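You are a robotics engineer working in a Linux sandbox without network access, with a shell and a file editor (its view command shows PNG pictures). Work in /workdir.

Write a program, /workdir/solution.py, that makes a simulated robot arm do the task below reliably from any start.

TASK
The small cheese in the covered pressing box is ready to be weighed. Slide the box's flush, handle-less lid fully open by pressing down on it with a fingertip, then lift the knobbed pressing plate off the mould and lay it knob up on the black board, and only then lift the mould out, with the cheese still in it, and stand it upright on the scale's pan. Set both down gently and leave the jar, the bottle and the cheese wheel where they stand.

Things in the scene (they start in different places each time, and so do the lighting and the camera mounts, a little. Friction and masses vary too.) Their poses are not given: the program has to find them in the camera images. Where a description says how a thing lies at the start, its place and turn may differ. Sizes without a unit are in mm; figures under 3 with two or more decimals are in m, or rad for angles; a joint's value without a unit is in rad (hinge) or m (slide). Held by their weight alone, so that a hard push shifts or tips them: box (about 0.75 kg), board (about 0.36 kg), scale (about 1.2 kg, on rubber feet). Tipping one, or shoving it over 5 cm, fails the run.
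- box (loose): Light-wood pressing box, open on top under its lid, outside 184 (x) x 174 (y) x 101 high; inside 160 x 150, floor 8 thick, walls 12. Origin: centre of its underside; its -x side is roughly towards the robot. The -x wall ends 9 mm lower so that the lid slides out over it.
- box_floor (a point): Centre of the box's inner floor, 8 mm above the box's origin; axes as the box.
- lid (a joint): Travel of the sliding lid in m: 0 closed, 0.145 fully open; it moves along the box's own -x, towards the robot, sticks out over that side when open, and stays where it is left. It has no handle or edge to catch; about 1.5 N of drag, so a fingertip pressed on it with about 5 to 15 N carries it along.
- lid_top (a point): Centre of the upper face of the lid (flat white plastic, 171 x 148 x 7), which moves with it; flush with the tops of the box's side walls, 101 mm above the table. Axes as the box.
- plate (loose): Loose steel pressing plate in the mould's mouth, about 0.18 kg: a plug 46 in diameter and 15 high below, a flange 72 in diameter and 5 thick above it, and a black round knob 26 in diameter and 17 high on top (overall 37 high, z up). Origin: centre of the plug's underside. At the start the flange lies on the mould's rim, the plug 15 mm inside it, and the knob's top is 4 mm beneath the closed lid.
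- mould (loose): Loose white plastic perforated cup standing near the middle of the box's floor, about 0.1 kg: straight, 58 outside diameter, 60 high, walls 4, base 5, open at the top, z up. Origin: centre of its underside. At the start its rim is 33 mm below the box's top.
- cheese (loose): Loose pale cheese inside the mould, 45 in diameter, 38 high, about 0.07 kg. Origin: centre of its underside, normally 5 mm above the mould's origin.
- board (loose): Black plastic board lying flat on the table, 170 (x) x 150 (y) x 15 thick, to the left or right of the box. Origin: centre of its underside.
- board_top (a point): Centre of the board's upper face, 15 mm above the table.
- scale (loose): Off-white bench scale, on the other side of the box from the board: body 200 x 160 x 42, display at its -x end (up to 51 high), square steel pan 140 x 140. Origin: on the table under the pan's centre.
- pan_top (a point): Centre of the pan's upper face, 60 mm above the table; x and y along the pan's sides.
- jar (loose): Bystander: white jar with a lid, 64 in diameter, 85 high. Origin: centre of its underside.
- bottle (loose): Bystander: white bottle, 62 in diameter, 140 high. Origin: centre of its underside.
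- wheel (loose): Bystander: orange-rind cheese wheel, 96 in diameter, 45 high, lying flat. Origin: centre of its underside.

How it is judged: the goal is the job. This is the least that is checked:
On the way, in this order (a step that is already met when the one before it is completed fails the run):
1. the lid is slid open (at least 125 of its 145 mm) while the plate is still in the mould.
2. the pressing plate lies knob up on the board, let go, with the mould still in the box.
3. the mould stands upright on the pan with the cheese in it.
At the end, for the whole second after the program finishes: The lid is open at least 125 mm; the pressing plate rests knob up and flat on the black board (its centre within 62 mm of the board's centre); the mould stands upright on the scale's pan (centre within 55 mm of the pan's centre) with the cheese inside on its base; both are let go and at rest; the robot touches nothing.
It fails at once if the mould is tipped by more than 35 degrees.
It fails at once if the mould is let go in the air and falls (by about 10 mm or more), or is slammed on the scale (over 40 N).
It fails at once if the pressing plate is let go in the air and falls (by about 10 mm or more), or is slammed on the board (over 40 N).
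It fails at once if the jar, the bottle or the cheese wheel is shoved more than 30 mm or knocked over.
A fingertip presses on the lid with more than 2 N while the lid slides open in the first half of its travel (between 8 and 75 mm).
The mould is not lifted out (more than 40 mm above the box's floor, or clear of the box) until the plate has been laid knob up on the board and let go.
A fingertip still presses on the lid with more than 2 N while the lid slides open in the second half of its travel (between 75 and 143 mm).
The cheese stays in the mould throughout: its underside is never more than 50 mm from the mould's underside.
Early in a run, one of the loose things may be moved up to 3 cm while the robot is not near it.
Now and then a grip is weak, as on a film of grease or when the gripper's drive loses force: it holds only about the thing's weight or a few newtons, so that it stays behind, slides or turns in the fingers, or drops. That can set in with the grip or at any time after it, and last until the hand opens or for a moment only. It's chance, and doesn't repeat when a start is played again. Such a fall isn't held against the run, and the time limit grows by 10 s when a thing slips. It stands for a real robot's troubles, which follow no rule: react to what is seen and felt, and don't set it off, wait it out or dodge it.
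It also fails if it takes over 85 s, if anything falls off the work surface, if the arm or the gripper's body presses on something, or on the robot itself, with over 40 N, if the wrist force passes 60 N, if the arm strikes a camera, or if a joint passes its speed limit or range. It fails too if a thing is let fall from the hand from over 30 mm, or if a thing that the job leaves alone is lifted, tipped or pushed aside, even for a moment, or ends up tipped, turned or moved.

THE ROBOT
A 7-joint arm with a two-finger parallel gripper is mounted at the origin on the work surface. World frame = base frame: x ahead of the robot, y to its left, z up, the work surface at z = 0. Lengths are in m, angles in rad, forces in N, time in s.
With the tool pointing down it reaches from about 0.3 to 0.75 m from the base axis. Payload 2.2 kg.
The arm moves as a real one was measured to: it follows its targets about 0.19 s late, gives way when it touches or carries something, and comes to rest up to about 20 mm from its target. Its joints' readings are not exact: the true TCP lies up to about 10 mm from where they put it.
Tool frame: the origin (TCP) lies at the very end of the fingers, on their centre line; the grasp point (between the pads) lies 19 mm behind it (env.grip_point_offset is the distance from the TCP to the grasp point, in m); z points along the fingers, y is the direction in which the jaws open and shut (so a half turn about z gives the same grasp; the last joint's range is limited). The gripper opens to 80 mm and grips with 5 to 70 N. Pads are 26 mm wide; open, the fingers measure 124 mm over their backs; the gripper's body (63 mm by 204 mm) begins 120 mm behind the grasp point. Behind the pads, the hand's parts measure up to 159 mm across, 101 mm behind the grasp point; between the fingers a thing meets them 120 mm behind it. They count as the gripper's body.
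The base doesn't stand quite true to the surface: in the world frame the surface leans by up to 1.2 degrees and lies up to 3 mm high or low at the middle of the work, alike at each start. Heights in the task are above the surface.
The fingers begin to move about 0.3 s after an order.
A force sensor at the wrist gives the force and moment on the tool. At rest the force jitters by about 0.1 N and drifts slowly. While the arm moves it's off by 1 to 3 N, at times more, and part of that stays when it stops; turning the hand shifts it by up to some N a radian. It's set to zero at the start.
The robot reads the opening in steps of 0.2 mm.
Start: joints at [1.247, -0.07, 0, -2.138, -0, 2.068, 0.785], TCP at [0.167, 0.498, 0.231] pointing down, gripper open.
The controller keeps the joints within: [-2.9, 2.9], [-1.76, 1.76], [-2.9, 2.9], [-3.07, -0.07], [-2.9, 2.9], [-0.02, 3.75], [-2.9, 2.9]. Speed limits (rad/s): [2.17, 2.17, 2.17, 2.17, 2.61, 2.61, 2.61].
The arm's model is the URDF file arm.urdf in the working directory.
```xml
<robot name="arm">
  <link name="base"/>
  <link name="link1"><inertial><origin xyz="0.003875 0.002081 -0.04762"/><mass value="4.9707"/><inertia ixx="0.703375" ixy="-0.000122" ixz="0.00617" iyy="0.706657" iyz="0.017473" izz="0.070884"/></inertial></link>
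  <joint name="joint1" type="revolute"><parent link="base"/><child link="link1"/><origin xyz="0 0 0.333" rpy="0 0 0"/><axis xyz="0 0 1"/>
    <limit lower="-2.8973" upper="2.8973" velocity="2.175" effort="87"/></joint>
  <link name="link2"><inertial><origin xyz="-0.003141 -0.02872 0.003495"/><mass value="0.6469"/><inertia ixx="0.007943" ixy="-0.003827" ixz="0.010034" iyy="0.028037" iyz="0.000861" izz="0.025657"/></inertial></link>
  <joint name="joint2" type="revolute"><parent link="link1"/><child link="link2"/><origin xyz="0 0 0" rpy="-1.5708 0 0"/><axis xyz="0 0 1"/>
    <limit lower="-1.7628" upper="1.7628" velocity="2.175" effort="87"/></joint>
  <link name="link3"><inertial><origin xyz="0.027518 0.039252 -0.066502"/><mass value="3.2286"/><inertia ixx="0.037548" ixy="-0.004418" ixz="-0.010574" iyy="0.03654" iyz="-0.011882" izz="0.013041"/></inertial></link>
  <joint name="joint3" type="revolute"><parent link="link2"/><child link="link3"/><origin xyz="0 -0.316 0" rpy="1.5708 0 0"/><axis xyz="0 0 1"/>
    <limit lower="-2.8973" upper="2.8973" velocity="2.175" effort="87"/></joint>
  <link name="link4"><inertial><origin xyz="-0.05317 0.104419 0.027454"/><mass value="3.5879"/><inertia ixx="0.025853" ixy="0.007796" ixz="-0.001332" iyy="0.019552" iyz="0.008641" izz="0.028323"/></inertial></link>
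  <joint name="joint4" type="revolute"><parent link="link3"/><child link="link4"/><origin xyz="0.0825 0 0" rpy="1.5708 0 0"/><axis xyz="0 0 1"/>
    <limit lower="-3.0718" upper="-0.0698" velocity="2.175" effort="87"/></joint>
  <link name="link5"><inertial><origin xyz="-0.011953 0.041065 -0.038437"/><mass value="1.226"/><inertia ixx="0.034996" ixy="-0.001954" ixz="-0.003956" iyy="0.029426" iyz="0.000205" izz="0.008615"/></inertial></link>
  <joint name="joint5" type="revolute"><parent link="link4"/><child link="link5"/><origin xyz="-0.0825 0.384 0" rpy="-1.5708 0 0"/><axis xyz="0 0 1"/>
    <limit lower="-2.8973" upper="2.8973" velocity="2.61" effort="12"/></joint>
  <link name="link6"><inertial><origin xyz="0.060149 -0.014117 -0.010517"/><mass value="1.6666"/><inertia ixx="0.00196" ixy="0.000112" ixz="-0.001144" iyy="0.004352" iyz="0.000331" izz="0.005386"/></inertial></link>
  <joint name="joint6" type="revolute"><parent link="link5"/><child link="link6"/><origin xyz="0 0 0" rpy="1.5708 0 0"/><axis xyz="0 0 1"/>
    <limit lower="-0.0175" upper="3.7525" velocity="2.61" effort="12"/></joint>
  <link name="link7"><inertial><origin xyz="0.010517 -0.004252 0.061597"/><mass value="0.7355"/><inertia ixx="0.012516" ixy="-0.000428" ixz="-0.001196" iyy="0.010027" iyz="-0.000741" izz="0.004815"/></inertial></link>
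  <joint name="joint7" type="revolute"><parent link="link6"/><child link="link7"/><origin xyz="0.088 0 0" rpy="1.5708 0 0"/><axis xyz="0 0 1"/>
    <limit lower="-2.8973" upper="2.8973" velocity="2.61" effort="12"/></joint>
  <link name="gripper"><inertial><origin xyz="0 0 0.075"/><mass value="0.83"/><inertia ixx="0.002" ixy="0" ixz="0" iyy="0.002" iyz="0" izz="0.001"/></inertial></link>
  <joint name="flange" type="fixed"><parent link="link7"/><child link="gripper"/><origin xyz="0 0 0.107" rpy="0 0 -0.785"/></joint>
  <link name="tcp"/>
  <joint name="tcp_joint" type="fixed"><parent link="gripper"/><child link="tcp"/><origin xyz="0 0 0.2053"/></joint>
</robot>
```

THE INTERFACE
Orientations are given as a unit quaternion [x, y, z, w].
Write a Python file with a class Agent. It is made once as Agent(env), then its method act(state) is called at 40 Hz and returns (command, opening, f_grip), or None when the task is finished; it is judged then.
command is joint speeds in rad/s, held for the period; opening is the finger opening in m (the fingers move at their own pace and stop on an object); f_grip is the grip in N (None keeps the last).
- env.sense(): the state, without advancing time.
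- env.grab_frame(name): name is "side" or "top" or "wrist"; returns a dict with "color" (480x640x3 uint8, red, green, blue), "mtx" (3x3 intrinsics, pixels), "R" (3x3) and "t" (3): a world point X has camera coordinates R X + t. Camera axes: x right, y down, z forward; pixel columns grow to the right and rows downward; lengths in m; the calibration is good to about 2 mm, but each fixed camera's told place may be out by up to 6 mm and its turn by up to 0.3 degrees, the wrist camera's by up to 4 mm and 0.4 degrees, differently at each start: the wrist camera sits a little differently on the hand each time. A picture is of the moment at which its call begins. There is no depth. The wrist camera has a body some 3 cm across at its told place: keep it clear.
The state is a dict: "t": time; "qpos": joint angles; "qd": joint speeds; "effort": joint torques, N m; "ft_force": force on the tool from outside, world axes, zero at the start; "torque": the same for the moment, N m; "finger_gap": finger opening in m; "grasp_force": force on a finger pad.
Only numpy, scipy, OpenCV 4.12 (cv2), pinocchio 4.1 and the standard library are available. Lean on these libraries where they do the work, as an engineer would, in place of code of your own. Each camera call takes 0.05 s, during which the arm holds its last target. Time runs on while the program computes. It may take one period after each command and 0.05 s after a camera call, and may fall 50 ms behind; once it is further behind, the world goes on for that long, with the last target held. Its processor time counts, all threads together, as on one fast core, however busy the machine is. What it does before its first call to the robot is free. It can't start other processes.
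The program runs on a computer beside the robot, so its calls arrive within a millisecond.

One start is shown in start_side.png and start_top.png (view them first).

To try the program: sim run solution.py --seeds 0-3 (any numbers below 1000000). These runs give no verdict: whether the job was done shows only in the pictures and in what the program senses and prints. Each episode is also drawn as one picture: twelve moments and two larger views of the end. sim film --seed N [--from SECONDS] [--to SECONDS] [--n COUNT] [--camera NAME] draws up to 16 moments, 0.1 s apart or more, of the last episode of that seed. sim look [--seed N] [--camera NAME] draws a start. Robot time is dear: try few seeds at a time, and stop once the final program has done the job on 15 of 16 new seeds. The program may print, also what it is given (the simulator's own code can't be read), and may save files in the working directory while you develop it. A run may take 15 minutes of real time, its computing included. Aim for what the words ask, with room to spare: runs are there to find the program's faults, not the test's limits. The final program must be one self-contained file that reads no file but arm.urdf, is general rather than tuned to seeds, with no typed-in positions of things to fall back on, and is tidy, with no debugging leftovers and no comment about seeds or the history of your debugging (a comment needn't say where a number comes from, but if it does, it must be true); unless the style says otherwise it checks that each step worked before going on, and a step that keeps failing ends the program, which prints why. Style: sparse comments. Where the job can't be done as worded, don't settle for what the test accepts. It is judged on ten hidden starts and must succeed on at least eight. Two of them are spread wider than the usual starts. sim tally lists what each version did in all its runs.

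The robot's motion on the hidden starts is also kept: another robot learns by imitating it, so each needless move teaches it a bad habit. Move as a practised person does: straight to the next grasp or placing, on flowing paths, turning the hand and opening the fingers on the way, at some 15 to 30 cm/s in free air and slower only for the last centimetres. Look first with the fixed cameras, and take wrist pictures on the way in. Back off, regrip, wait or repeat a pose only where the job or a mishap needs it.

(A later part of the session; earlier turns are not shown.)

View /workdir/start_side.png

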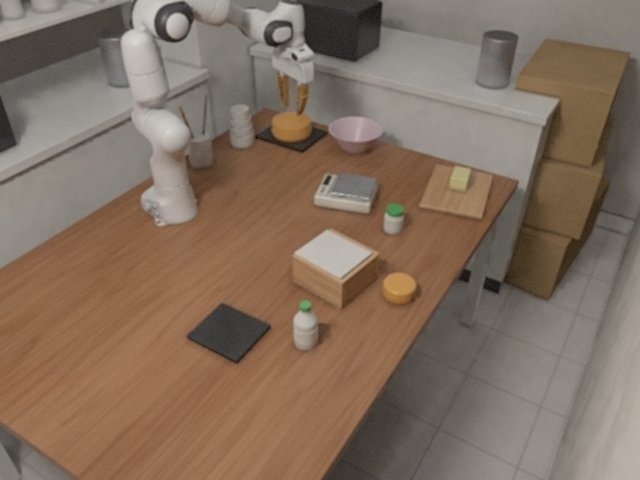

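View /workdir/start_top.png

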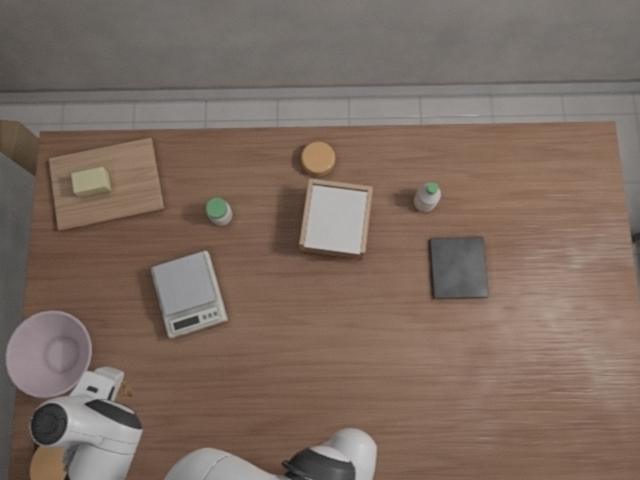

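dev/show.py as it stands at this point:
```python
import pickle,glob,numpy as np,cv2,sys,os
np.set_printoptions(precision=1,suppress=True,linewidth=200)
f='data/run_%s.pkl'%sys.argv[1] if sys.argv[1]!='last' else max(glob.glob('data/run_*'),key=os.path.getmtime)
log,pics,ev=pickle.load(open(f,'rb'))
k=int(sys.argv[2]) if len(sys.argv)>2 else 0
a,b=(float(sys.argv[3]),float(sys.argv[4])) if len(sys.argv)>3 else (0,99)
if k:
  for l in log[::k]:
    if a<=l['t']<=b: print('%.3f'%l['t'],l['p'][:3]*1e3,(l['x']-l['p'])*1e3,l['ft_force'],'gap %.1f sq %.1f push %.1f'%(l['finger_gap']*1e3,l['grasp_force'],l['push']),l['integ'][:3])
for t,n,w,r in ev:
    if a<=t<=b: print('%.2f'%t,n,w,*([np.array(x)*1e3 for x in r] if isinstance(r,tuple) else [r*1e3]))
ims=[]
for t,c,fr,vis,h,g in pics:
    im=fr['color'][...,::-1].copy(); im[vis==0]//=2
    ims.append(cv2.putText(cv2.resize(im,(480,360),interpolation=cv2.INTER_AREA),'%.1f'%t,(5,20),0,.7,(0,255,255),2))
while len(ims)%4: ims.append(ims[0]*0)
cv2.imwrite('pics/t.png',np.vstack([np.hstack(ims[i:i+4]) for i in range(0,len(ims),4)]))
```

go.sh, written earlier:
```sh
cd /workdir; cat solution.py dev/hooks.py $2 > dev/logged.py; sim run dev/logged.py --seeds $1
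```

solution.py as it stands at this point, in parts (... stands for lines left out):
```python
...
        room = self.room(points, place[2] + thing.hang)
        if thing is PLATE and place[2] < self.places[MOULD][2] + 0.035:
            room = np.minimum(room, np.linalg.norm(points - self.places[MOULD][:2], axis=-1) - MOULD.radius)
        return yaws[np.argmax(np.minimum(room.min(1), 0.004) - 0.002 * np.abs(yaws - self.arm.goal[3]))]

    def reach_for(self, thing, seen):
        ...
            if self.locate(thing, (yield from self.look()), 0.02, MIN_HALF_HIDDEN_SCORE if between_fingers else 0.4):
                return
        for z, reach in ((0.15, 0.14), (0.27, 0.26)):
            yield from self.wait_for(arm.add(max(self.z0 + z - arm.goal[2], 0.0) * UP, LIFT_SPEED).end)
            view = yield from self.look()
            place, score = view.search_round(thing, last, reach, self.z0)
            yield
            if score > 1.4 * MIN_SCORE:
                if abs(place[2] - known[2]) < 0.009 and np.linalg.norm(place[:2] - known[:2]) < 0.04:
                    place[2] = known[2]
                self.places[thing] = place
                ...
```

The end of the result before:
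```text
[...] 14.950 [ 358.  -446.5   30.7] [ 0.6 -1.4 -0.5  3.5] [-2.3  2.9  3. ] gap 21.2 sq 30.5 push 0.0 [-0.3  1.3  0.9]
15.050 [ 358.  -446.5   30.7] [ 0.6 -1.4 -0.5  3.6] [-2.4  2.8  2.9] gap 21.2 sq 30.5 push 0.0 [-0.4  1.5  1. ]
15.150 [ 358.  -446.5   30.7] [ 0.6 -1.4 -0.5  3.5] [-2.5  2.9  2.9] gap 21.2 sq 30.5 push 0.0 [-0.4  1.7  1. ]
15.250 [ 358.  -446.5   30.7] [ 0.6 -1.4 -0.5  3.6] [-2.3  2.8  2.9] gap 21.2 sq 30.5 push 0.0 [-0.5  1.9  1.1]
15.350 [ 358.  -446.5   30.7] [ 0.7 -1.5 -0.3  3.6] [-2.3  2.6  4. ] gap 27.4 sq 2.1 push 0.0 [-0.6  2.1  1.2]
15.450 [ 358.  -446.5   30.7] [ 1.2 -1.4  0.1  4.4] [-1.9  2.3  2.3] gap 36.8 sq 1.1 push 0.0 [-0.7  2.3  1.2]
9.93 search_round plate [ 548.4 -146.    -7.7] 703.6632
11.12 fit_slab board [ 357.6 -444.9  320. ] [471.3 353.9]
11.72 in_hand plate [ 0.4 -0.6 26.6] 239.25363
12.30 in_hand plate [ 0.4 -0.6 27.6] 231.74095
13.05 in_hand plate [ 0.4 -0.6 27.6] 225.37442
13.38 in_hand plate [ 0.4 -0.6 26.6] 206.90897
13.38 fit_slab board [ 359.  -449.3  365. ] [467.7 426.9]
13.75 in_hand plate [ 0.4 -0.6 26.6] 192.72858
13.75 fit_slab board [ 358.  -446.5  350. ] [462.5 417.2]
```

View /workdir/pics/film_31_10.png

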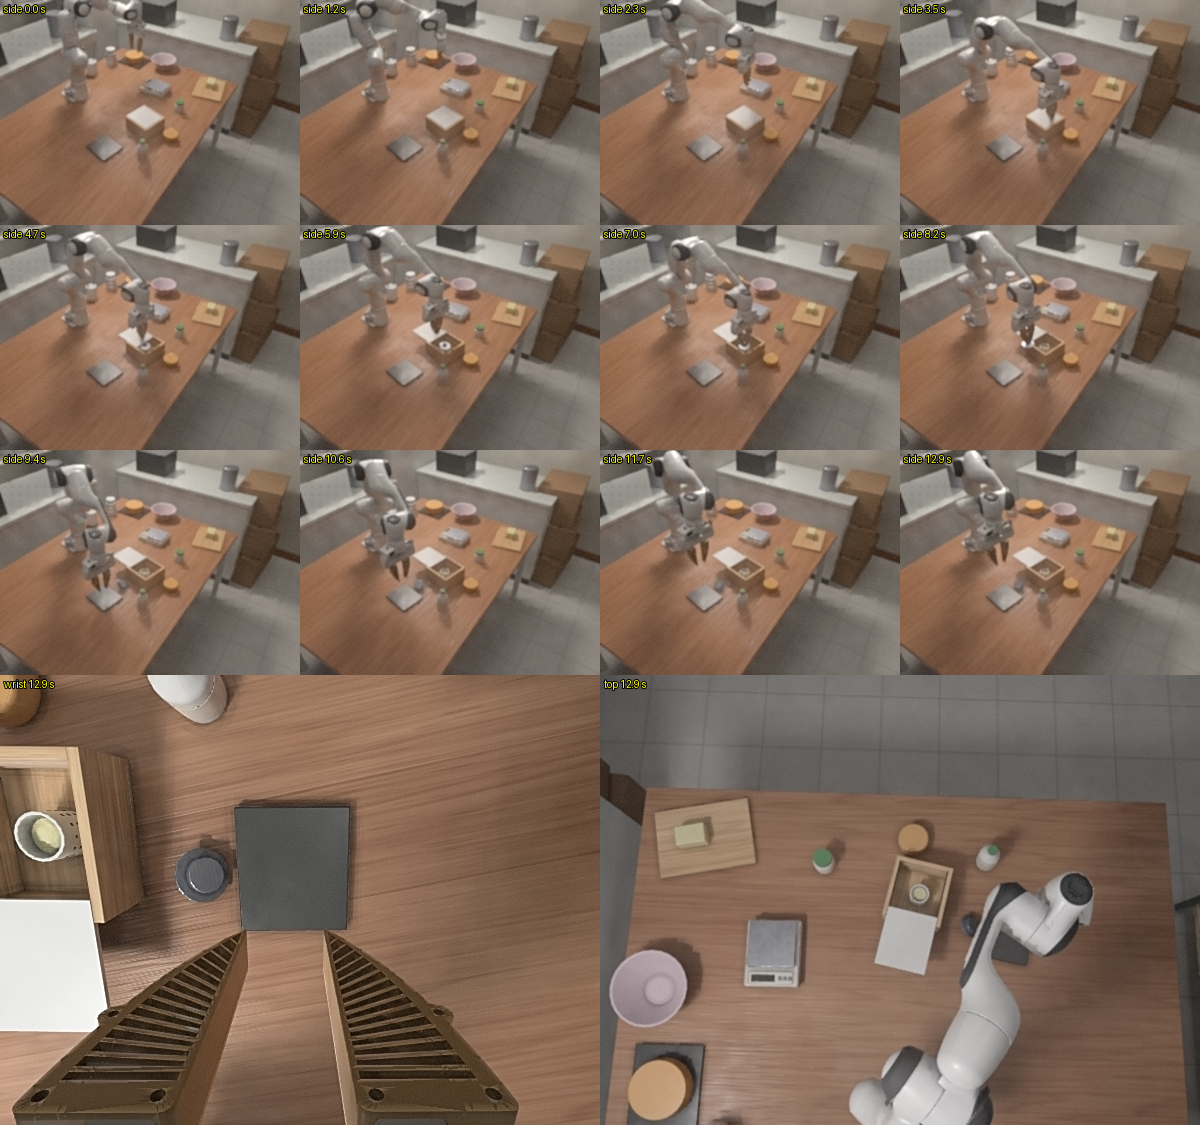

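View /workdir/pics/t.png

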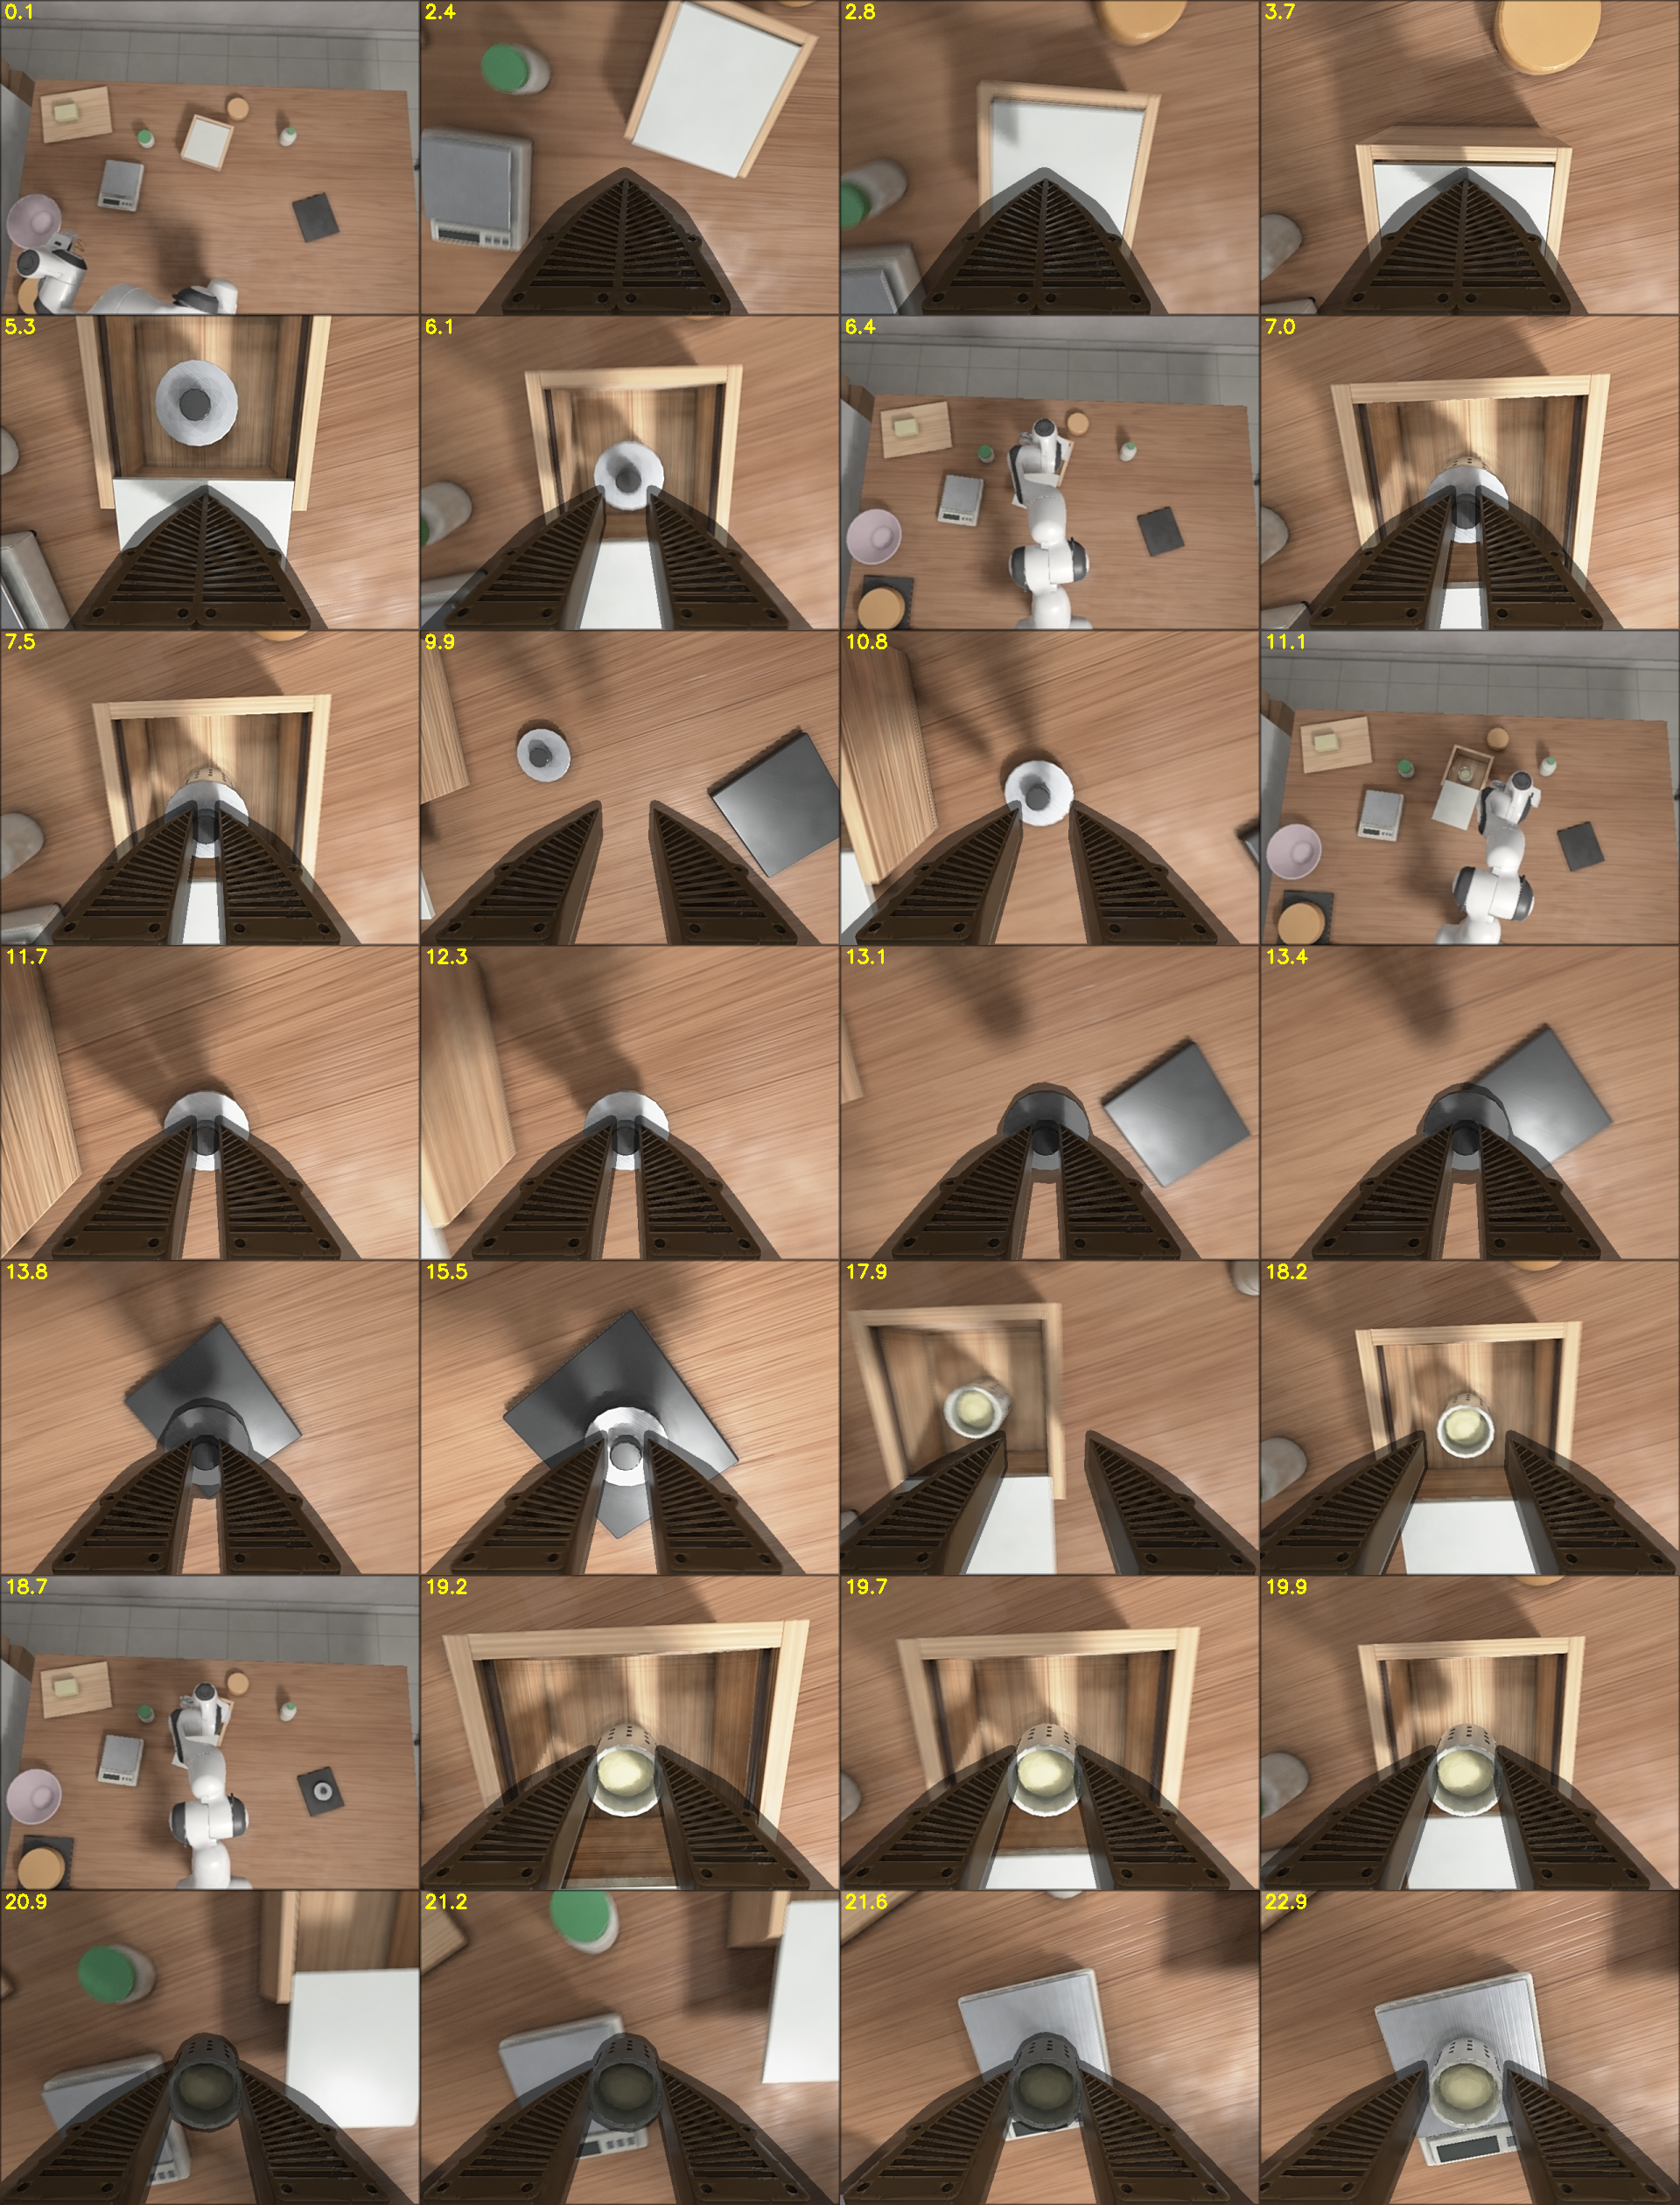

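```bash
cd /workdir; python3 - <<'E'
exec(open('dev/ed.py').read())
rep("np.minimum(room.min(1), 0.004)","np.minimum(room.min(1), 0.005)")
rep("0.09 * UP","0.07 * UP")
rep('''            yield from self.wait_for(arm.add(max(self.z0 + z - arm.goal[2], 0.0) * UP, LIFT_SPEED).end)
''','''            if self.z0 + z > arm.goal[2] + 0.02:
                yield from self.wait_for(arm.add((self.z0 + z - arm.goal[2]) * UP, LIFT_SPEED).end)
''')
rep('''                if abs(place[2] - known[2]) < 0.009''','''                place[2] += 0.003  # a height from the picture alone is rough: err on the high side
                if abs(place[2] - known[2]) < 0.009''')
save()
E
cat > dev/inj2.py <<'E'

_B=Agent
class Agent(_B):
    """Fault injection: a short slide, and a false weak-grip reading in each lift."""
    cut=False; faked=(); weak=False
    def observe(s,st):
        if s.held and s.held not in s.faked and s.arm.pose[2]>(.09 if s.held is PLATE else .075): s.faked+=(s.held,); s.weak=True
        if not s.held: s.weak=False
        super().observe(dict(st,grasp_force=2.0) if s.weak else st)
    def act(s,st):
        if not s.cut and s.arm.touching and s.arm.strokes: s.cut=True; s.arm.strokes[-1].delta*=.6
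        return super().act(st)
E
rm data/run_*; sh dev/go.sh 16 dev/inj2.py; python3 dev/chk.py;  python3 dev/show.py last 4 4.9 22 | cut -c1-110
```

```text
seed 16: ran (27.48 s, 0.06 s of it while the program computed)
  peaks (forces smoothed over 0.04 s; joint_speed as a share of its limit): {'wrist_N': 18.74, 'joint_speed': 0.45}
  printed:
    4.7 s, opening the lid: the lid is only 88 mm open
    11.1 s, laying the plate on the board: the grip was weak
    20.8 s, standing the mould on the scale: the grip was weak
    Done.
    log 560366824668 z0 0.0031 lid 0.1455 shift [-0.5  2.5  0. ] off [array([ 1., -1.]), array([-2.,  6.])]
seed 16 drawn, picture: /workdir/pics/film_32_16.png
1 run
560366824668 mould off [-0.5 -4.7] yaw -0.52 sq open m 0.0 p 0.0 held [0.22, 0.23] sup 0.15 rel [0.73, 0.63, 0.48, 0.49, 0.44, 0.42, 0.77, 0.55, 0.54, 0.38] press 4.5..18.8 err 8.6
4.950 [436.7  97.5 107.5] [ 0.3 -0.2 -0.3 -0.2] [-3.4  1.9 -0.4] gap 0.5 sq 0.0 push 0.0 [-1.2 -0.3  1.5]
5.050 [437.6  98.4 114.8] [-0.8 -0.6 -1.8 -0.2] [-4.1  1.8 -0.5] gap 0.5 sq 0.0 push 0.0 [-1.2 -0.3  1.7]
5.150 [439.1  99.7 121.2] [-1.  -0.3 -1.9  0.7] [-3.5  2.9  1.2] gap 0.5 sq 0.0 push 0.0 [-1.  -0.2  2. ]
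5.250 [440.  100.5 122.3] [-0.1  0.1 -1.   1.7] [-3.6  2.6  1. ] gap 0.5 sq 0.0 push 0.0 [-0.9 -0.2  2.2]
5.350 [440.2 100.6 119. ] [0.4 0.1 0.1 1.3] [-4.   2.7  0.1] gap 0.5 sq 0.0 push 0.0 [-1.  -0.2  2.2]
5.450 [440.2 100.6 115. ] [0.5 0.1 0.5 1.2] [-4.1  2.7 -0. ] gap 0.5 sq 0.0 push 0.0 [-1.1 -0.2  2.2]
5.550 [440.2 100.6 111. ] [0.1 0.  0.1 1.2] [-3.7  2.3  0. ] gap 0.5 sq 0.0 push 0.0 [-1.1 -0.2  2.2]
5.650 [440.2 100.6 107. ] [-0.3 -0.  -0.4  1.3] [-4.3  2.5  0.1] gap 0.5 sq 0.0 push 0.0 [-1.1 -0.2  2.2]
5.750 [440.2 100.6 103. ] [0.3 0.1 0.5 1.1] [-5.4  0.6 11.3] gap 0.5 sq 6.1 push 0.0 [-1.  -0.2  2.2]
5.850 [440.2 100.6  99. ] [1.3 0.1 4.8 0.7] [-5.5  0.6  6.9] gap 0.5 sq 3.5 push 0.0 [-1.2 -0.3  1.8]
5.950 [440.2 100.6  95. ] [1.5 0.1 8.5 0.7] [-5.8  0.3 10.9] gap 0.5 sq 5.6 push 0.0 [-1.4 -0.3  0.8]
6.050 [440.2 100.6 102.3] [2.1 0.1 0.8 0.3] [-5.8  0.1 14.7] gap 0.5 sq 7.5 push 0.0 [-1.7 -0.3  0.6]
6.200 [440.2 100.7 102.9] [ 2.2 -0.1  0.9  0.1] [-2.3  1.1  5.9] gap 0.5 sq 2.5 push -9.9 [-2.  -0.3  0.6]
6.300 [440.1 100.7 103.2] [ 1.8 -0.2  0.1  0.1] [-2.4  2.5 11.1] gap 0.5 sq 5.7 push -12.4 [-2.3 -0.3  0.6]
6.400 [438.7 100.8 103.2] [ 1.7 -0.1 -0.1  0.7] [-1.3  2.6 14.3] gap 0.5 sq 7.0 push -14.1 [-2.5 -0.2  0.6]
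6.500 [433.  101.3 103. ] [ 1.4 -0.1 -0.1  0.3] [ 0.3  1.9 15.6] gap 0.5 sq 8.0 push -15.2 [-2.7 -0.2  0.6]
6.600 [422.4 102.3 102.9] [ 0.8  0.1 -0.1  0.2] [-1.3  1.2 16.6] gap 0.5 sq 8.5 push -15.9 [-2.8 -0.2  0.6]
6.700 [408.8 103.6 102.9] [ 0.3  0.2 -0.1  0.2] [-2.5  2.9 17.5] gap 0.5 sq 8.9 push -16.6 [-2.9 -0.3  0.6]
6.800 [395.8 104.9 102.8] [-0.1  0.3 -0.   0.1] [-1.8  2.6 17.7] gap 0.5 sq 9.3 push -17.0 [-2.9 -0.3  0.6]
6.900 [386.7 105.9 102.8] [-0.9  0.3 -0.1 -0. ] [-2.7  2.6 18.8] gap 0.5 sq 9.4 push -17.0 [-2.8 -0.3  0.6]
7.000 [382.5 106.3 102.8] [ 0.2 -0.1 -0.  -0.9] [ 0.7  2.9 16.4] gap 0.5 sq 8.5 push -17.0 [-2.8 -0.4  0.6]
7.100 [381.9 106.3 102.8] [ 0.8 -0.1 -0.  -0.9] [ 0.9  3.1 16.3] gap 0.5 sq 8.2 push -17.0 [-2.9 -0.3  0.6]
7.250 [382.7 106.2 102.8] [ 0.1  0.   0.  -1. ] [ 0.9  3.  16.3] gap 0.5 sq 8.2 push 0.0 [-1.8 -0.3  0.6]
7.350 [382.7 106.2 103.2] [ 0.9  0.3  1.3 -1. ] [-3.5  2.7  0.4] gap 0.5 sq 0.0 push 0.0 [-2.  -0.3  0.4]
7.450 [382.7 106.2 107.1] [-1.8 -0.5 -0.9 -0.9] [-4.5  1.8 -0.9] gap 0.5 sq 0.0 push 0.0 [-1.9 -0.3  0.4]
7.550 [386.2 105.6 115.5] [-3.6 -0.3 -3.6 -0.4] [-6.3  2.3 -0.8] gap 4.6 sq 0.0 push 0.0 [-1.4 -0.2  0.8]
7.650 [398.5 103.5 124.1] [-3.   0.4 -4.1  0.2] [-6.8  3.5 -0.1] gap 13.7 sq 0.0 push 0.0 [-1.  -0.3  1.4]
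7.750 [420.4  99.8 128.5] [-0.9  1.  -2.1  0.2] [-3.4  1.  -1.5] gap 23.6 sq 0.0 push 0.0 [-0.7 -0.4  1.8]
7.850 [445.9  95.5 128.1] [0.8 0.8 0.4 0.3] [-1.5  1.9  1.3] gap 33.6 sq 0.0 push 0.0 [-0.7 -0.5  1.9]
7.950 [464.3  92.4 122.1] [ 1.3 -0.2  1.3 -0.2] [-2.4  1.5  0.4] gap 43.0 sq 0.0 push 0.0 [-0.9 -0.5  1.7]
8.100 [474.1  90.7 100.9] [-0.1 -1.  -0.2 -1.8] [-2.8  2.  -2.4] gap 45.8 sq 0.0 push 0.0 [-1.  -0.4  1.7]
8.200 [474.2  90.6  87. ] [-0.6 -0.9 -1.1 -1.7] [-3.1  2.1 -0.4] gap 46.0 sq 0.0 push 0.0 [-0.9 -0.3  1.8]
8.350 [473.7  88.7  79.1] [ 0.3  0.4 -1.  -0.2] [-3.7  2.6 -0.8] gap 46.0 sq 0.0 push 0.0 [-0.9 -0.3  1.9]
8.450 [473.3  87.5  78.9] [ 0.7  0.9 -0.6  0.5] [-4.   2.5 -0.1] gap 46.0 sq 0.0 push 0.0 [-0.9 -0.4  2. ]
8.550 [473.2  87.3  78.9] [ 0.7  1.  -0.6  0.4] [-3.9  2.7  0.1] gap 46.0 sq 0.0 push 0.0 [-1.  -0.5  2.1]
8.650 [473.2  87.3  78.9] [ 0.7  1.1 -0.6  0.4] [-4.   2.7 -0.1] gap 39.8 sq 0.0 push 0.0 [-1.1 -0.6  2.2]
8.750 [473.2  87.3  78.9] [ 0.7  1.1 -0.6  0.4] [-3.9  2.9 -0. ] gap 30.3 sq 0.0 push 0.0 [-1.2 -0.8  2.3]
8.850 [473.2  87.3  78.9] [ 0.7  1.1 -0.6  0.3] [-3.8  3.   0. ] gap 22.7 sq 30.0 push 1.8 [-1.3 -0.9  2.4]
9.000 [473.2  87.3  78.9] [ 0.7  1.1 -0.6  0.3] [-3.7  2.9 -0.2] gap 22.7 sq 30.0 push 1.8 [-1.4 -1.1  2.5]
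9.100 [473.2  87.3  79.9] [ 0.4  1.  -0.7  0.3] [-3.6  3.4 -2.3] gap 22.7 sq 30.0 push 1.8 [-1.5 -1.2  2.5]
9.200 [473.2  87.3  86.4] [-0.5  0.9 -0.8  0.5] [-4.3  2.8 -3.9] gap 22.7 sq 30.0 push 1.8 [-1.5 -1.4  2.7]
9.300 [473.9  89.1  99.1] [-1.  -1.3  0.3 -0.2] [-4.3  3.7 -3.8] gap 22.7 sq 30.0 push 1.8 [-1.4 -1.3  2.7]
9.400 [472.   83.8 118.7] [ 0.2  0.5 -0.3 -0.4] [-4.4  2.5 -2.2] gap 22.7 sq 30.0 push 1.8 [-1.3 -1.3  2.7]
9.500 [470.8  80.2 131.9] [-0.  -0.3  0.   0.1] [-4.5  1.9  0.3] gap 22.7 sq 30.0 push 1.8 [-1.4 -1.3  2.7]
9.600 [470.7  80.  132.4] [-0.2 -1.1  0.9 -0.7] [-4.   3.3 -1. ] gap 22.7 sq 30.0 push 1.8 [-1.3 -1.2  2.6]
9.700 [471.   80.9 127.6] [-0.4 -1.6  0.9 -0.3] [-4.7  2.7 -0.9] gap 22.7 sq 30.0 push 1.8 [-1.3 -1.   2.5]
9.800 [471.6  82.6 118.6] [-0.7 -1.6  0.5 -0.3] [-3.4  2.4 -1.6] gap 22.7 sq 30.0 push 1.8 [-1.2 -0.8  2.4]
9.900 [472.3  84.6 107.3] [-0.7 -1.1  0.2 -0.1] [-3.1  2.1 -2. ] gap 22.7 sq 30.0 push 1.8 [-1.1 -0.6  2.4]
10.000 [472.9  86.3  97.6] [-0.4 -0.3  0.1  0.5] [-4.   3.3 -2.8] gap 22.7 sq 30.0 push 1.8 [-1.  -0.5  2.3]
10.100 [473.2  87.1  90.6] [ 0.1 -0.1  0.   1.4] [-3.4  2.9 -2.8] gap 22.7 sq 30.0 push 1.8 [-1.  -0.5  2.3]
10.200 [473.2  87.3  85.9] [ 0.3 -0.2 -0.1  1.5] [-4.   2.9 -2.3] gap 22.7 sq 30.0 push 1.8 [-1.1 -0.5  2.3]
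10.300 [473.2  87.3  82.1] [ 0.4 -0.2 -0.1  1.5] [-3.9  2.2 -2. ] gap 22.7 sq 30.0 push 1.8 [-1.1 -0.5  2.4]
10.400 [473.2  87.3  79.4] [ 0.4 -0.2  0.   1.4] [-4.2  3.  -2.7] gap 22.7 sq 30.0 push 1.8 [-1.2 -0.4  2.4]
10.500 [473.2  87.3  78.1] [ 0.5 -0.2  0.2  1.4] [-4.1  2.8  0.6] gap 22.7 sq 30.0 push 1.8 [-1.2 -0.4  2.3]
10.600 [473.2  87.3  77.9] [ 0.5 -0.2  0.4  1.5] [-3.8  2.7 -1. ] gap 22.7 sq 30.0 push 1.8 [-1.3 -0.4  2.3]
10.700 [473.2  87.3  78.7] [ 0.5 -0.2 -0.5  1.5] [-3.8  2.9 -0.9] gap 22.7 sq 30.0 push 0.0 [-1.4 -0.4  2.4]
10.800 [473.2  87.3  78.7] [ 0.5 -0.2 -0.5  1.4] [-3.7  2.8 -0.8] gap 22.7 sq 30.0 push 0.0 [-1.4 -0.3  2.4]
10.900 [473.2  87.3  78.7] [ 0.5 -0.2 -0.5  1.5] [-3.8  3.  -0.6] gap 22.7 sq 30.0 push 0.0 [-1.5 -0.3  2.5]
11.000 [473.2  87.3  78.7] [ 0.5 -0.2 -0.5  1.5] [-3.8  2.7 -0. ] gap 26.7 sq 0.0 push 0.0 [-1.6 -0.3  2.6]
11.100 [473.2  87.3  78.7] [ 0.5 -0.2 -0.5  1.5] [-3.8  2.7  0. ] gap 36.0 sq 0.0 push 0.0 [-1.6 -0.3  2.6]
11.200 [473.2  87.3  78.7] [ 0.5 -0.2 -0.5  1.4] [-3.7  3.   0. ] gap 44.2 sq 0.0 push 0.0 [-1.7 -0.2  2.7]
11.300 [473.2  87.3  78.7] [ 0.5 -0.2 -0.5  1.4] [-3.7  2.9  0.1] gap 45.8 sq 0.0 push 0.0 [-1.8 -0.2  2.8]
11.400 [473.2  87.3  78.7] [ 0.5 -0.2 -0.5  1.5] [-3.7  3.   0.1] gap 46.0 sq 0.0 push 0.0 [-1.8 -0.2  2.9]
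11.550 [473.2  87.3  78.7] [ 0.5 -0.2 -0.5  1.5] [-3.7  2.9  0.1] gap 46.0 sq 0.0 push 0.0 [-1.9 -0.2  2.9]
11.750 [473.2  87.3  78.8] [ 0.5 -0.2 -0.5  1.5] [-3.8  2.9 -0. ] gap 46.0 sq 0.0 push 0.0 [-2.  -0.1  3. ]
11.850 [473.   87.4  78.8] [ 0.7 -0.3 -0.5  1.5] [-3.8  2.9 -0. ] gap 46.0 sq 0.0 push 0.0 [-2.1 -0.1  3.1]
11.950 [472.8  87.6  78.8] [ 0.9 -0.4 -0.5  1.5] [-3.7  2.9  0.1] gap 43.8 sq 0.0 push 0.0 [-2.2 -0.1  3.1]
12.050 [472.6  87.7  78.8] [ 1.1 -0.6 -0.6  1.4] [-3.9  2.9  0.1] gap 35.2 sq 0.0 push 0.0 [-2.3  0.   3.2]
12.150 [472.6  87.7  78.9] [ 1.2 -0.6 -0.6  1.5] [-3.8  2.9 -0.1] gap 25.3 sq 0.7 push 0.0 [-2.5  0.1  3.3]
12.300 [472.6  87.7  78.9] [ 1.1 -0.6 -0.6  1.4] [-3.8  2.8 -0. ] gap 22.7 sq 30.0 push 1.8 [-2.6  0.2  3.4]
12.400 [472.6  87.7  79. ] [ 1.1 -0.6 -0.5  1.4] [-3.5  2.7 -2.2] gap 22.7 sq 30.0 push 1.8 [-2.8  0.3  3.5]
12.500 [472.6  87.7  82.3] [ 0.  -0.8 -0.2  1.5] [-3.7  2.3 -3.2] gap 22.7 sq 30.0 push 1.8 [-2.9  0.4  3.5]
12.600 [472.6  87.7  92.3] [-0.6 -0.8  0.2  1.6] [-5.3  2.2 -4. ] gap 22.7 sq 30.0 push 1.8 [-2.8  0.5  3.5]
12.750 [471.3  84.  118.8] [-1.5  0.5  0.7 -0. ] [-2.4  4.5 -2.4] gap 22.7 sq 30.0 push 1.8 [-2.7  0.5  3.4]
12.850 [467.1  71.7 136.1] [-1.7  2.3  1.3 -1.8] [-3.7  4.6 -1.4] gap 22.7 sq 30.0 push 1.8 [-2.4  0.3  3.3]
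12.950 [459.8  50.3 147. ] [-1.1  3.3  1.8 -2.6] [-3.5  3.9 -2.1] gap 22.7 sq 30.0 push 1.8 [-2.2 -0.1  3.1]
13.050 [450.8  24.1 151. ] [-0.9  2.1  1.8 -3.2] [-4.6  2.4 -1.9] gap 22.7 sq 30.0 push 1.8 [-2.1 -0.5  2.8]
13.150 [441.8  -2.4 151.3] [-1.7 -0.3  1.2 -4.3] [-3.8  1.3 -3.3] gap 22.7 sq 30.0 push 1.8 [-1.9 -0.6  2.6]
13.300 [428.2 -42.1 151.3] [-2.7 -1.7  0.6 -4.7] [-4.6  3.5 -4.9] gap 22.7 sq 30.0 push 1.8 [-1.6 -0.4  2.5]
13.400 [419.1 -68.6 151.3] [-2.4 -1.1  0.9 -4.5] [-5.9  3.  -2.4] gap 22.7 sq 30.0 push 1.8 [-1.2 -0.2  2.4]
13.500 [410.1 -95.1 151.1] [-1.6  0.3  1.4 -3. ] [-4.   3.1 -2.9] gap 22.7 sq 30.0 push 1.8 [-0.9 -0.2  2.2]
13.650 [ 396.5 -134.8  144.2] [ 0.4 -0.2  1.3 -2.2] [-5.5  2.1 -0.3] gap 22.7 sq 30.0 push 1.8 [-1.  -0.2  2. 
13.750 [ 387.8 -161.   130.9] [ 0.   0.1  1.1 -2.5] [-2.8  2.4  0.4] gap 22.7 sq 30.0 push 1.8 [-1.  -0.2  1.8
13.850 [ 382.8 -182.   112.1] [-0.9 -0.1  0.8 -0.7] [-3.1  0.8 -1.8] gap 22.7 sq 30.0 push 1.8 [-0.9 -0.2  1.7
14.000 [ 382.2 -196.3   83.3] [-0.7 -1.7  0.5  0.5] [-4.5  1.3 -4.2] gap 22.7 sq 30.0 push 1.8 [-0.8 -0.1  1.6
14.100 [ 382.3 -197.3   69. ] [-0.1 -1.7  0.   0.9] [-3.9  2.4 -3.6] gap 22.7 sq 30.0 push 1.8 [-0.7  0.2  1.6
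14.200 [ 381.9 -197.1   60.5] [-0.2 -1.6 -0.8  1. ] [-3.   3.2 -2.8] gap 22.7 sq 30.0 push 1.8 [-0.7  0.4  1.7
14.300 [ 381.  -196.7   55.8] [-0.5 -1.5 -1.5  1. ] [-4.2  2.6 -2.7] gap 22.7 sq 30.0 push 1.8 [-0.6  0.6  1.8
14.400 [ 380.5 -196.4   51.8] [-0.5 -1.4 -1.5  1. ] [-4.1  3.4 -2.3] gap 22.7 sq 30.0 push 1.8 [-0.6  0.8  2.1
14.500 [ 380.4 -196.4   47.8] [ 0.  -1.4 -0.7  1.6] [-3.9  3.6 -2.2] gap 22.7 sq 30.0 push 1.8 [-0.5  1.   2.2
14.600 [ 380.4 -196.4   43.8] [ 0.6 -1.3 -0.   2.3] [-4.1  2.3 -2.3] gap 22.7 sq 30.0 push 1.8 [-0.6  1.2  2.2
14.700 [ 380.4 -196.4   39.8] [ 0.7 -1.1  0.2  3. ] [-3.8  2.6 -2. ] gap 22.7 sq 30.0 push 1.8 [-0.7  1.4  2.2
14.800 [ 380.4 -196.4   35.8] [ 0.4 -0.8  0.1  3.3] [-5.2  3.9  7.7] gap 22.7 sq 30.0 push 1.8 [-0.8  1.5  2.2
14.900 [ 380.4 -196.4   34.7] [ 1.8 -1.5  1.1  3.4] [-5.   3.4  4.8] gap 22.7 sq 30.0 push 0.0 [-0.9  1.7  2. 
15.000 [ 380.4 -196.4   36.3] [ 1.9 -1.5 -0.5  3.4] [-4.   2.7  3.1] gap 22.7 sq 30.0 push 0.0 [-1.2  1.9  2. 
15.100 [ 380.4 -196.4   36.3] [ 1.9 -1.5 -0.5  3.5] [-4.1  2.7  3. ] gap 22.7 sq 30.0 push 0.0 [-1.5  2.1  2.1
15.200 [ 380.4 -196.4   36.3] [ 1.9 -1.5 -0.5  3.4] [-4.1  2.9  3.3] gap 22.7 sq 30.0 push 0.0 [-1.7  2.3  2.2
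15.300 [ 380.4 -196.4   36.3] [ 1.8 -1.5 -0.5  3.4] [-3.5  2.7  1.8] gap 24.9 sq 1.6 push 0.0 [-2.   2.6  2.2]
15.400 [ 380.4 -196.4   36.3] [ 0.7 -0.7 -1.3  3.8] [-4.4  2.5  0.4] gap 33.6 sq 0.0 push 0.0 [-2.2  2.7  2.4]
15.550 [ 380.4 -196.4   36.3] [-1.1  0.5 -2.4  4.4] [-3.7  2.3  1.7] gap 45.0 sq 0.8 push 0.0 [-2.1  2.7  2.7]
15.650 [ 380.4 -196.4   36.4] [-1.   0.4 -2.2  4.4] [-3.4  2.7  0.1] gap 45.8 sq 0.0 push 0.0 [-1.9  2.6  3. ]
15.750 [ 380.4 -196.4   39.7] [-1.9  0.9 -1.5  4.4] [-3.7  3.  -0.9] gap 46.0 sq 0.0 push 0.0 [-1.7  2.5  3.3]
15.850 [ 380.4 -196.4   49.7] [-1.5  0.8 -0.4  4.4] [-4.4  3.3 -1.7] gap 48.2 sq 0.0 push 0.0 [-1.5  2.4  3.4]
15.950 [ 380.6 -195.8   66.4] [-0.4  0.6  0.6  3. ] [-2.8  0.9 -1. ] gap 56.9 sq 0.0 push 0.0 [-1.4  2.3  3.3]
16.050 [ 382.5 -189.9   86.3] [0.4 1.6 1.3 2.3] [-2.9  2.3  0.6] gap 66.7 sq 0.0 push 0.0 [-1.4  2.1  3.2]
16.150 [ 387.5 -174.7  105.6] [0.1 2.2 1.4 3.4] [-3.3  2.4  1.5] gap 71.4 sq 0.0 push 0.0 [-1.4  1.9  3. ]
16.250 [ 395.3 -151.1  120.1] [-0.7  2.1  1.4  3.1] [-5.5  2.3  1.1] gap 71.9 sq 0.0 push 0.0 [-1.4  1.6  2.8]
16.350 [ 403.9 -124.5  127.5] [-1.1  2.1  1.6  1.3] [-3.9  2.3  0.6] gap 72.0 sq 0.0 push 0.0 [-1.2  1.3  2.6]
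16.450 [412.7 -97.9 129. ] [-0.7  2.3  1.8  0.3] [-3.9  4.7  1.4] gap 72.0 sq 0.0 push 0.0 [-1.1  1.   2.3]
16.550 [421.4 -71.3 129.1] [-0.7  2.2  1.4 -0.2] [-3.7  3.4  0.5] gap 72.0 sq 0.0 push 0.0 [-1.   0.6  2.1]
16.650 [430.1 -44.7 129.1] [-0.7  1.8  0.9 -0.6] [-3.4  4.5  0.3] gap 72.0 sq 0.0 push 0.0 [-0.9  0.4  2. ]
16.750 [438.8 -18.1 129.1] [-0.5  1.3  0.6 -1.1] [-3.   2.2  0.2] gap 72.0 sq 0.0 push 0.0 [-0.8  0.2  1.9]
16.850 [451.8  21.9 129.1] [ 0.3  0.8  0.3 -1.6] [-3.4  2.3  1.6] gap 72.0 sq 0.0 push 0.0 [-0.8  0.   1.8]
17.000 [460.5  48.2 128.9] [ 0.6  1.2  0.2 -1.3] [-4.1  5.6  0.4] gap 72.0 sq 0.0 push 0.0 [-0.9 -0.1  1.8]
17.100 [467.5  70.2 125.4] [-0.2  0.8 -0.1 -3.4] [-3.  5.  2.] gap 72.0 sq 0.0 push 0.0 [-0.9 -0.3  1.8]
17.250 [471.7  86.3 107.3] [-0.5  1.  -0.3 -5.7] [-4.   5.5  1.6] gap 72.0 sq 0.0 push 0.0 [-0.8 -0.4  1.8]
17.350 [471.7  87.8  88.2] [-0.4  0.8 -0.3 -5.8] [-3.6  4.3  1.2] gap 72.0 sq 0.0 push 0.0 [-0.8 -0.5  1.9]
17.450 [471.9  87.7  68.5] [-0.1  0.9  0.2 -5.9] [-3.3  6.2 -1. ] gap 72.0 sq 0.0 push 0.0 [-0.7 -0.6  1.9]
17.550 [472.6  87.6  52.6] [ 0.1  1.1  0.5 -5.9] [-3.6  4.8 -1.1] gap 72.0 sq 0.0 push 0.0 [-0.7 -0.8  1.8]
17.650 [473.2  87.5  43.7] [ 0.2  1.3  0.3 -6.1] [-2.9  5.2 -1. ] gap 72.0 sq 0.0 push 0.0 [-0.8 -1.   1.7]
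17.800 [473.3  87.5  41.1] [-0.2  1.3 -0.6 -6.1] [-4.1  4.5  0.2] gap 72.0 sq 0.0 push 0.0 [-0.8 -1.1  1.8]
17.900 [473.3  87.5  41.1] [-0.2  1.2 -0.6 -6. ] [-3.9  4.6  0.2] gap 72.0 sq 0.0 push 0.0 [-0.7 -1.3  1.9]
18.000 [473.3  87.5  41.1] [-0.2  1.2 -0.6 -6.2] [-4.   4.5 -0.4] gap 69.8 sq 0.0 push 0.0 [-0.7 -1.5  2. ]
18.100 [473.3  87.5  41.1] [-0.1  1.  -0.6 -6.5] [-3.8  4.7  0.2] gap 61.1 sq 0.0 push 0.0 [-0.7 -1.6  2.1]
18.200 [473.3  87.5  41.1] [-0.1  0.9 -0.6 -6.9] [-3.9  5.1  0.5] gap 55.6 sq 30.0 push 1.7 [-0.7 -1.8  2.1]
18.350 [473.3  87.5  41.1] [-0.1  0.9 -0.6 -6.9] [-3.9  4.9 -0.4] gap 55.6 sq 30.0 push 1.7 [-0.6 -1.9  2.2]
18.450 [473.3  87.5  42.1] [ 0.3  0.8 -0.5 -7.1] [-3.8  4.6 -2.8] gap 55.6 sq 30.0 push 1.7 [-0.7 -2.   2.3]
18.550 [473.3  87.5  48.6] [ 0.6  0.6 -0.6 -7.5] [-3.5  4.5 -3.1] gap 55.6 sq 30.0 push 1.7 [-0.7 -2.1  2.4]
18.650 [473.3  87.5  62.1] [ 0.9  0.5 -0.6 -8. ] [-2.7  5.1 -2.7] gap 55.6 sq 30.0 push 1.7 [-0.8 -2.2  2.5]
18.800 [473.3  87.5  91.1] [ 0.6  0.5 -0.1 -8.1] [-4.4  3.7 -1.6] gap 55.6 sq 30.0 push 1.7 [-1.  -2.3  2.5]
18.900 [473.3  87.5 111. ] [ 0.4  0.4  0.2 -8.2] [-5.3  3.8  0.4] gap 55.6 sq 30.0 push 1.7 [-1.  -2.3  2.5]
19.000 [473.3  87.5 124.3] [-0.7  0.2  0.2 -8.1] [-4.   4.4 -0.1] gap 55.6 sq 30.0 push 1.7 [-1.  -2.4  2.5]
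19.100 [473.3  87.5 124.8] [-0.9  0.2  0.7 -8.1] [-4.7  4.5 -1.3] gap 55.6 sq 30.0 push 1.7 [-0.9 -2.4  2.4]
19.200 [473.3  87.5 119.9] [-0.6  0.1  0.6 -7.8] [-3.7  3.9 -1.3] gap 55.6 sq 30.0 push 1.7 [-0.8 -2.4  2.3]
19.300 [473.3  87.5 110.8] [-0.4  0.1  0.3 -7.4] [-3.6  4.9 -1.3] gap 55.6 sq 30.0 push 1.7 [-0.7 -2.4  2.2]
19.400 [473.3  87.5  99.1] [-0.3 -0.   0.  -6.9] [-2.6  5.6 -2.5] gap 55.6 sq 30.0 push 1.7 [-0.7 -2.4  2.2]
19.500 [473.3  87.5  87.1] [-0.3 -0.  -0.2 -6.4] [-3.8  5.2 -1.9] gap 55.6 sq 30.0 push 1.7 [-0.6 -2.4  2.2]
19.600 [473.3  87.5  75.1] [-0.2 -0.  -0.1 -5.9] [-4.3  3.9 -2.3] gap 55.6 sq 30.0 push 1.7 [-0.6 -2.4  2.3]
19.700 [473.3  87.5  64.1] [ 0.  -0.   0.  -5.6] [-3.5  4.5 -2.8] gap 55.6 sq 30.0 push 1.7 [-0.6 -2.4  2.3]
19.800 [473.3  87.5  55.7] [ 0.3  0.   0.1 -5.1] [-3.3  5.5 -3. ] gap 55.6 sq 30.0 push 1.7 [-0.6 -2.4  2.3]
19.900 [473.3  87.5  50.1] [ 0.4  0.1  0.  -4.7] [-4.   4.5 -2.4] gap 55.6 sq 30.0 push 1.7 [-0.6 -2.4  2.3]
20.000 [473.3  87.5  46. ] [ 0.5  0.  -0.1 -4.5] [-3.5  5.  -2.3] gap 55.6 sq 30.0 push 1.7 [-0.7 -2.4  2.3]
20.100 [473.3  87.5  42.7] [ 0.5  0.1 -0.1 -4.1] [-3.9  4.6 -1.9] gap 55.6 sq 30.0 push 1.7 [-0.8 -2.4  2.3]
20.200 [473.3  87.5  40.7] [ 0.6  0.1 -0.2 -3.9] [-3.9  4.9 -1.2] gap 55.6 sq 30.0 push 1.7 [-0.9 -2.4  2.3]
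20.300 [473.3  87.5  40.1] [ 0.7  0.1  0.4 -3.6] [-3.7  4.8 -0.5] gap 55.6 sq 30.0 push 1.7 [-1.  -2.4  2.3]
20.400 [473.3  87.5  41. ] [ 0.7  0.1 -0.5 -3.4] [-3.9  4.8 -0.7] gap 55.6 sq 30.0 push 0.0 [-1.1 -2.5  2.3]
20.500 [473.3  87.5  41. ] [ 0.7  0.1 -0.5 -3.2] [-3.9  4.7 -0.6] gap 55.6 sq 30.0 push 0.0 [-1.1 -2.5  2.4]
20.600 [473.3  87.5  41. ] [ 0.7  0.1 -0.5 -3. ] [-3.8  4.7 -0.7] gap 55.6 sq 30.0 push 0.0 [-1.2 -2.5  2.5]
20.700 [473.3  87.5  41. ] [ 0.7  0.1 -0.5 -2.7] [-4.1  4.7 -0.2] gap 57.9 sq 1.2 push 0.0 [-1.3 -2.5  2.5]
20.800 [473.3  87.5  41. ] [ 0.7  0.1 -0.5 -2.5] [-3.7  4.6  0.5] gap 66.5 sq 0.0 push 0.0 [-1.4 -2.5  2.6]
20.900 [473.3  87.5  41. ] [ 0.6  0.1 -0.5 -2.3] [-3.9  4.7  0.1] gap 71.2 sq 0.0 push 0.0 [-1.5 -2.5  2.7]
21.000 [473.3  87.5  41. ] [ 0.7  0.  -0.5 -2.2] [-3.9  4.4  0.4] gap 71.9 sq 0.0 push 0.0 [-1.6 -2.5  2.7]
21.100 [473.3  87.5  41. ] [ 0.7  0.1 -0.5 -2. ] [-3.8  4.5  0.3] gap 72.0 sq 0.0 push 0.0 [-1.7 -2.5  2.8]
21.200 [473.3  87.5  41. ] [ 0.6  0.1 -0.5 -1.8] [-4.   4.7  0.3] gap 72.0 sq 0.0 push 0.0 [-1.8 -2.5  2.9]
21.450 [473.3  87.5  41. ] [ 0.7  0.  -0.5 -1.7] [-4.   4.6  0.3] gap 72.0 sq 0.0 push 0.0 [-1.9 -2.5  2.9]
21.550 [473.3  87.8  41. ] [ 0.7 -0.2 -0.5 -1.7] [-4.2  4.6  0.2] gap 72.0 sq 0.0 push 0.0 [-2.  -2.5  3. ]
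21.650 [473.3  88.4  41. ] [ 0.7 -0.8 -0.5 -1.8] [-3.7  4.7  0.3] gap 71.2 sq 0.0 push 0.0 [-2.1 -2.4  3.1]
21.750 [473.3  88.9  41. ] [ 0.7 -1.4 -0.5 -1.7] [-4.   4.6  0.2] gap 63.6 sq 0.0 push 0.0 [-2.2 -2.3  3.2]
21.850 [473.3  89.1  41. ] [ 0.7 -1.5 -0.6 -1.8] [-4.   4.7  0.1] gap 55.6 sq 30.0 push 0.0 [-2.3 -2.1  3.2]
22.000 [473.3  89.1  41.1] [ 0.7 -1.5 -0.6 -1.7] [-4.2  4.6  0.2] gap 55.6 sq 30.0 push 1.7 [-2.4 -1.8  3.3]
6.17 fit_fingertips  [0. 0. 0.]
6.17 fit_slab lid [383.2 102.1 -40. ] [174.3 203.2]
7.17 fit_slab lid [322.9 107.8 -50. ] [364.5 292.2]
7.17 fit_round plate [474.3  90.7  56.1] 733.9114
8.03 fit_round plate [473.2  87.3  53.1] 627.3285
8.25 centre_box  [474.2  93.7 -80. ]
8.32 fit_slab board [ 374.8 -198.2  320. ] [383.4 529.4]
8.90 in_hand plate [-0.1  0.1 22.2] 238.80347
11.53 fit_round plate [472.4  87.5  53.1] 481.11682
11.60 fit_round plate [472.6  87.7  53.1] 485.5821
11.68 fit_slab board [ 374.8 -198.2  320. ] [380.9 525.7]
12.25 in_hand plate [-0.1  0.5 22.2] 237.70891
12.72 in_hand plate [-0.1  0.5 23.2] 234.92838
13.28 in_hand plate [-0.1  0.5 23.2] 237.95555
13.57 in_hand plate [-0.1  0.5 23.2] 235.22118
13.57 fit_slab board [ 382.3 -197.3  335. ] [543.3 437.8]
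13.95 in_hand plate [-0.1  0.5 23.2] 223.67004
13.95 fit_slab board [ 380.4 -196.4  335. ] [507.8 557.6]
15.50 fit_round plate [ 381.5 -197.3   11.1] 439.7322
16.90 fit_round mould [471.7  87.8   8.1] 421.46222
17.23 fit_round mould [473.3  87.5   8.1] 768.20557
17.73 fit_slab scale [ 473.8  391.7 -255. ] [645.4 584.7]
18.25 in_hand mould [ 0.1 -0.4 29.4] 320.25452
18.75 in_hand mould [ 0.1 -0.4 29.4] 323.7825
21.25 fit_round mould [473.1  88.5   8.1] 546.157
21.32 fit_round mould [473.3  89.1   8.1] 540.0562
21.40 fit_slab scale [ 473.8  391.7 -255. ] [649.8 591.5]
21.93 in_hand mould [ 0.1 -0.9 29.4] 315.85468
```

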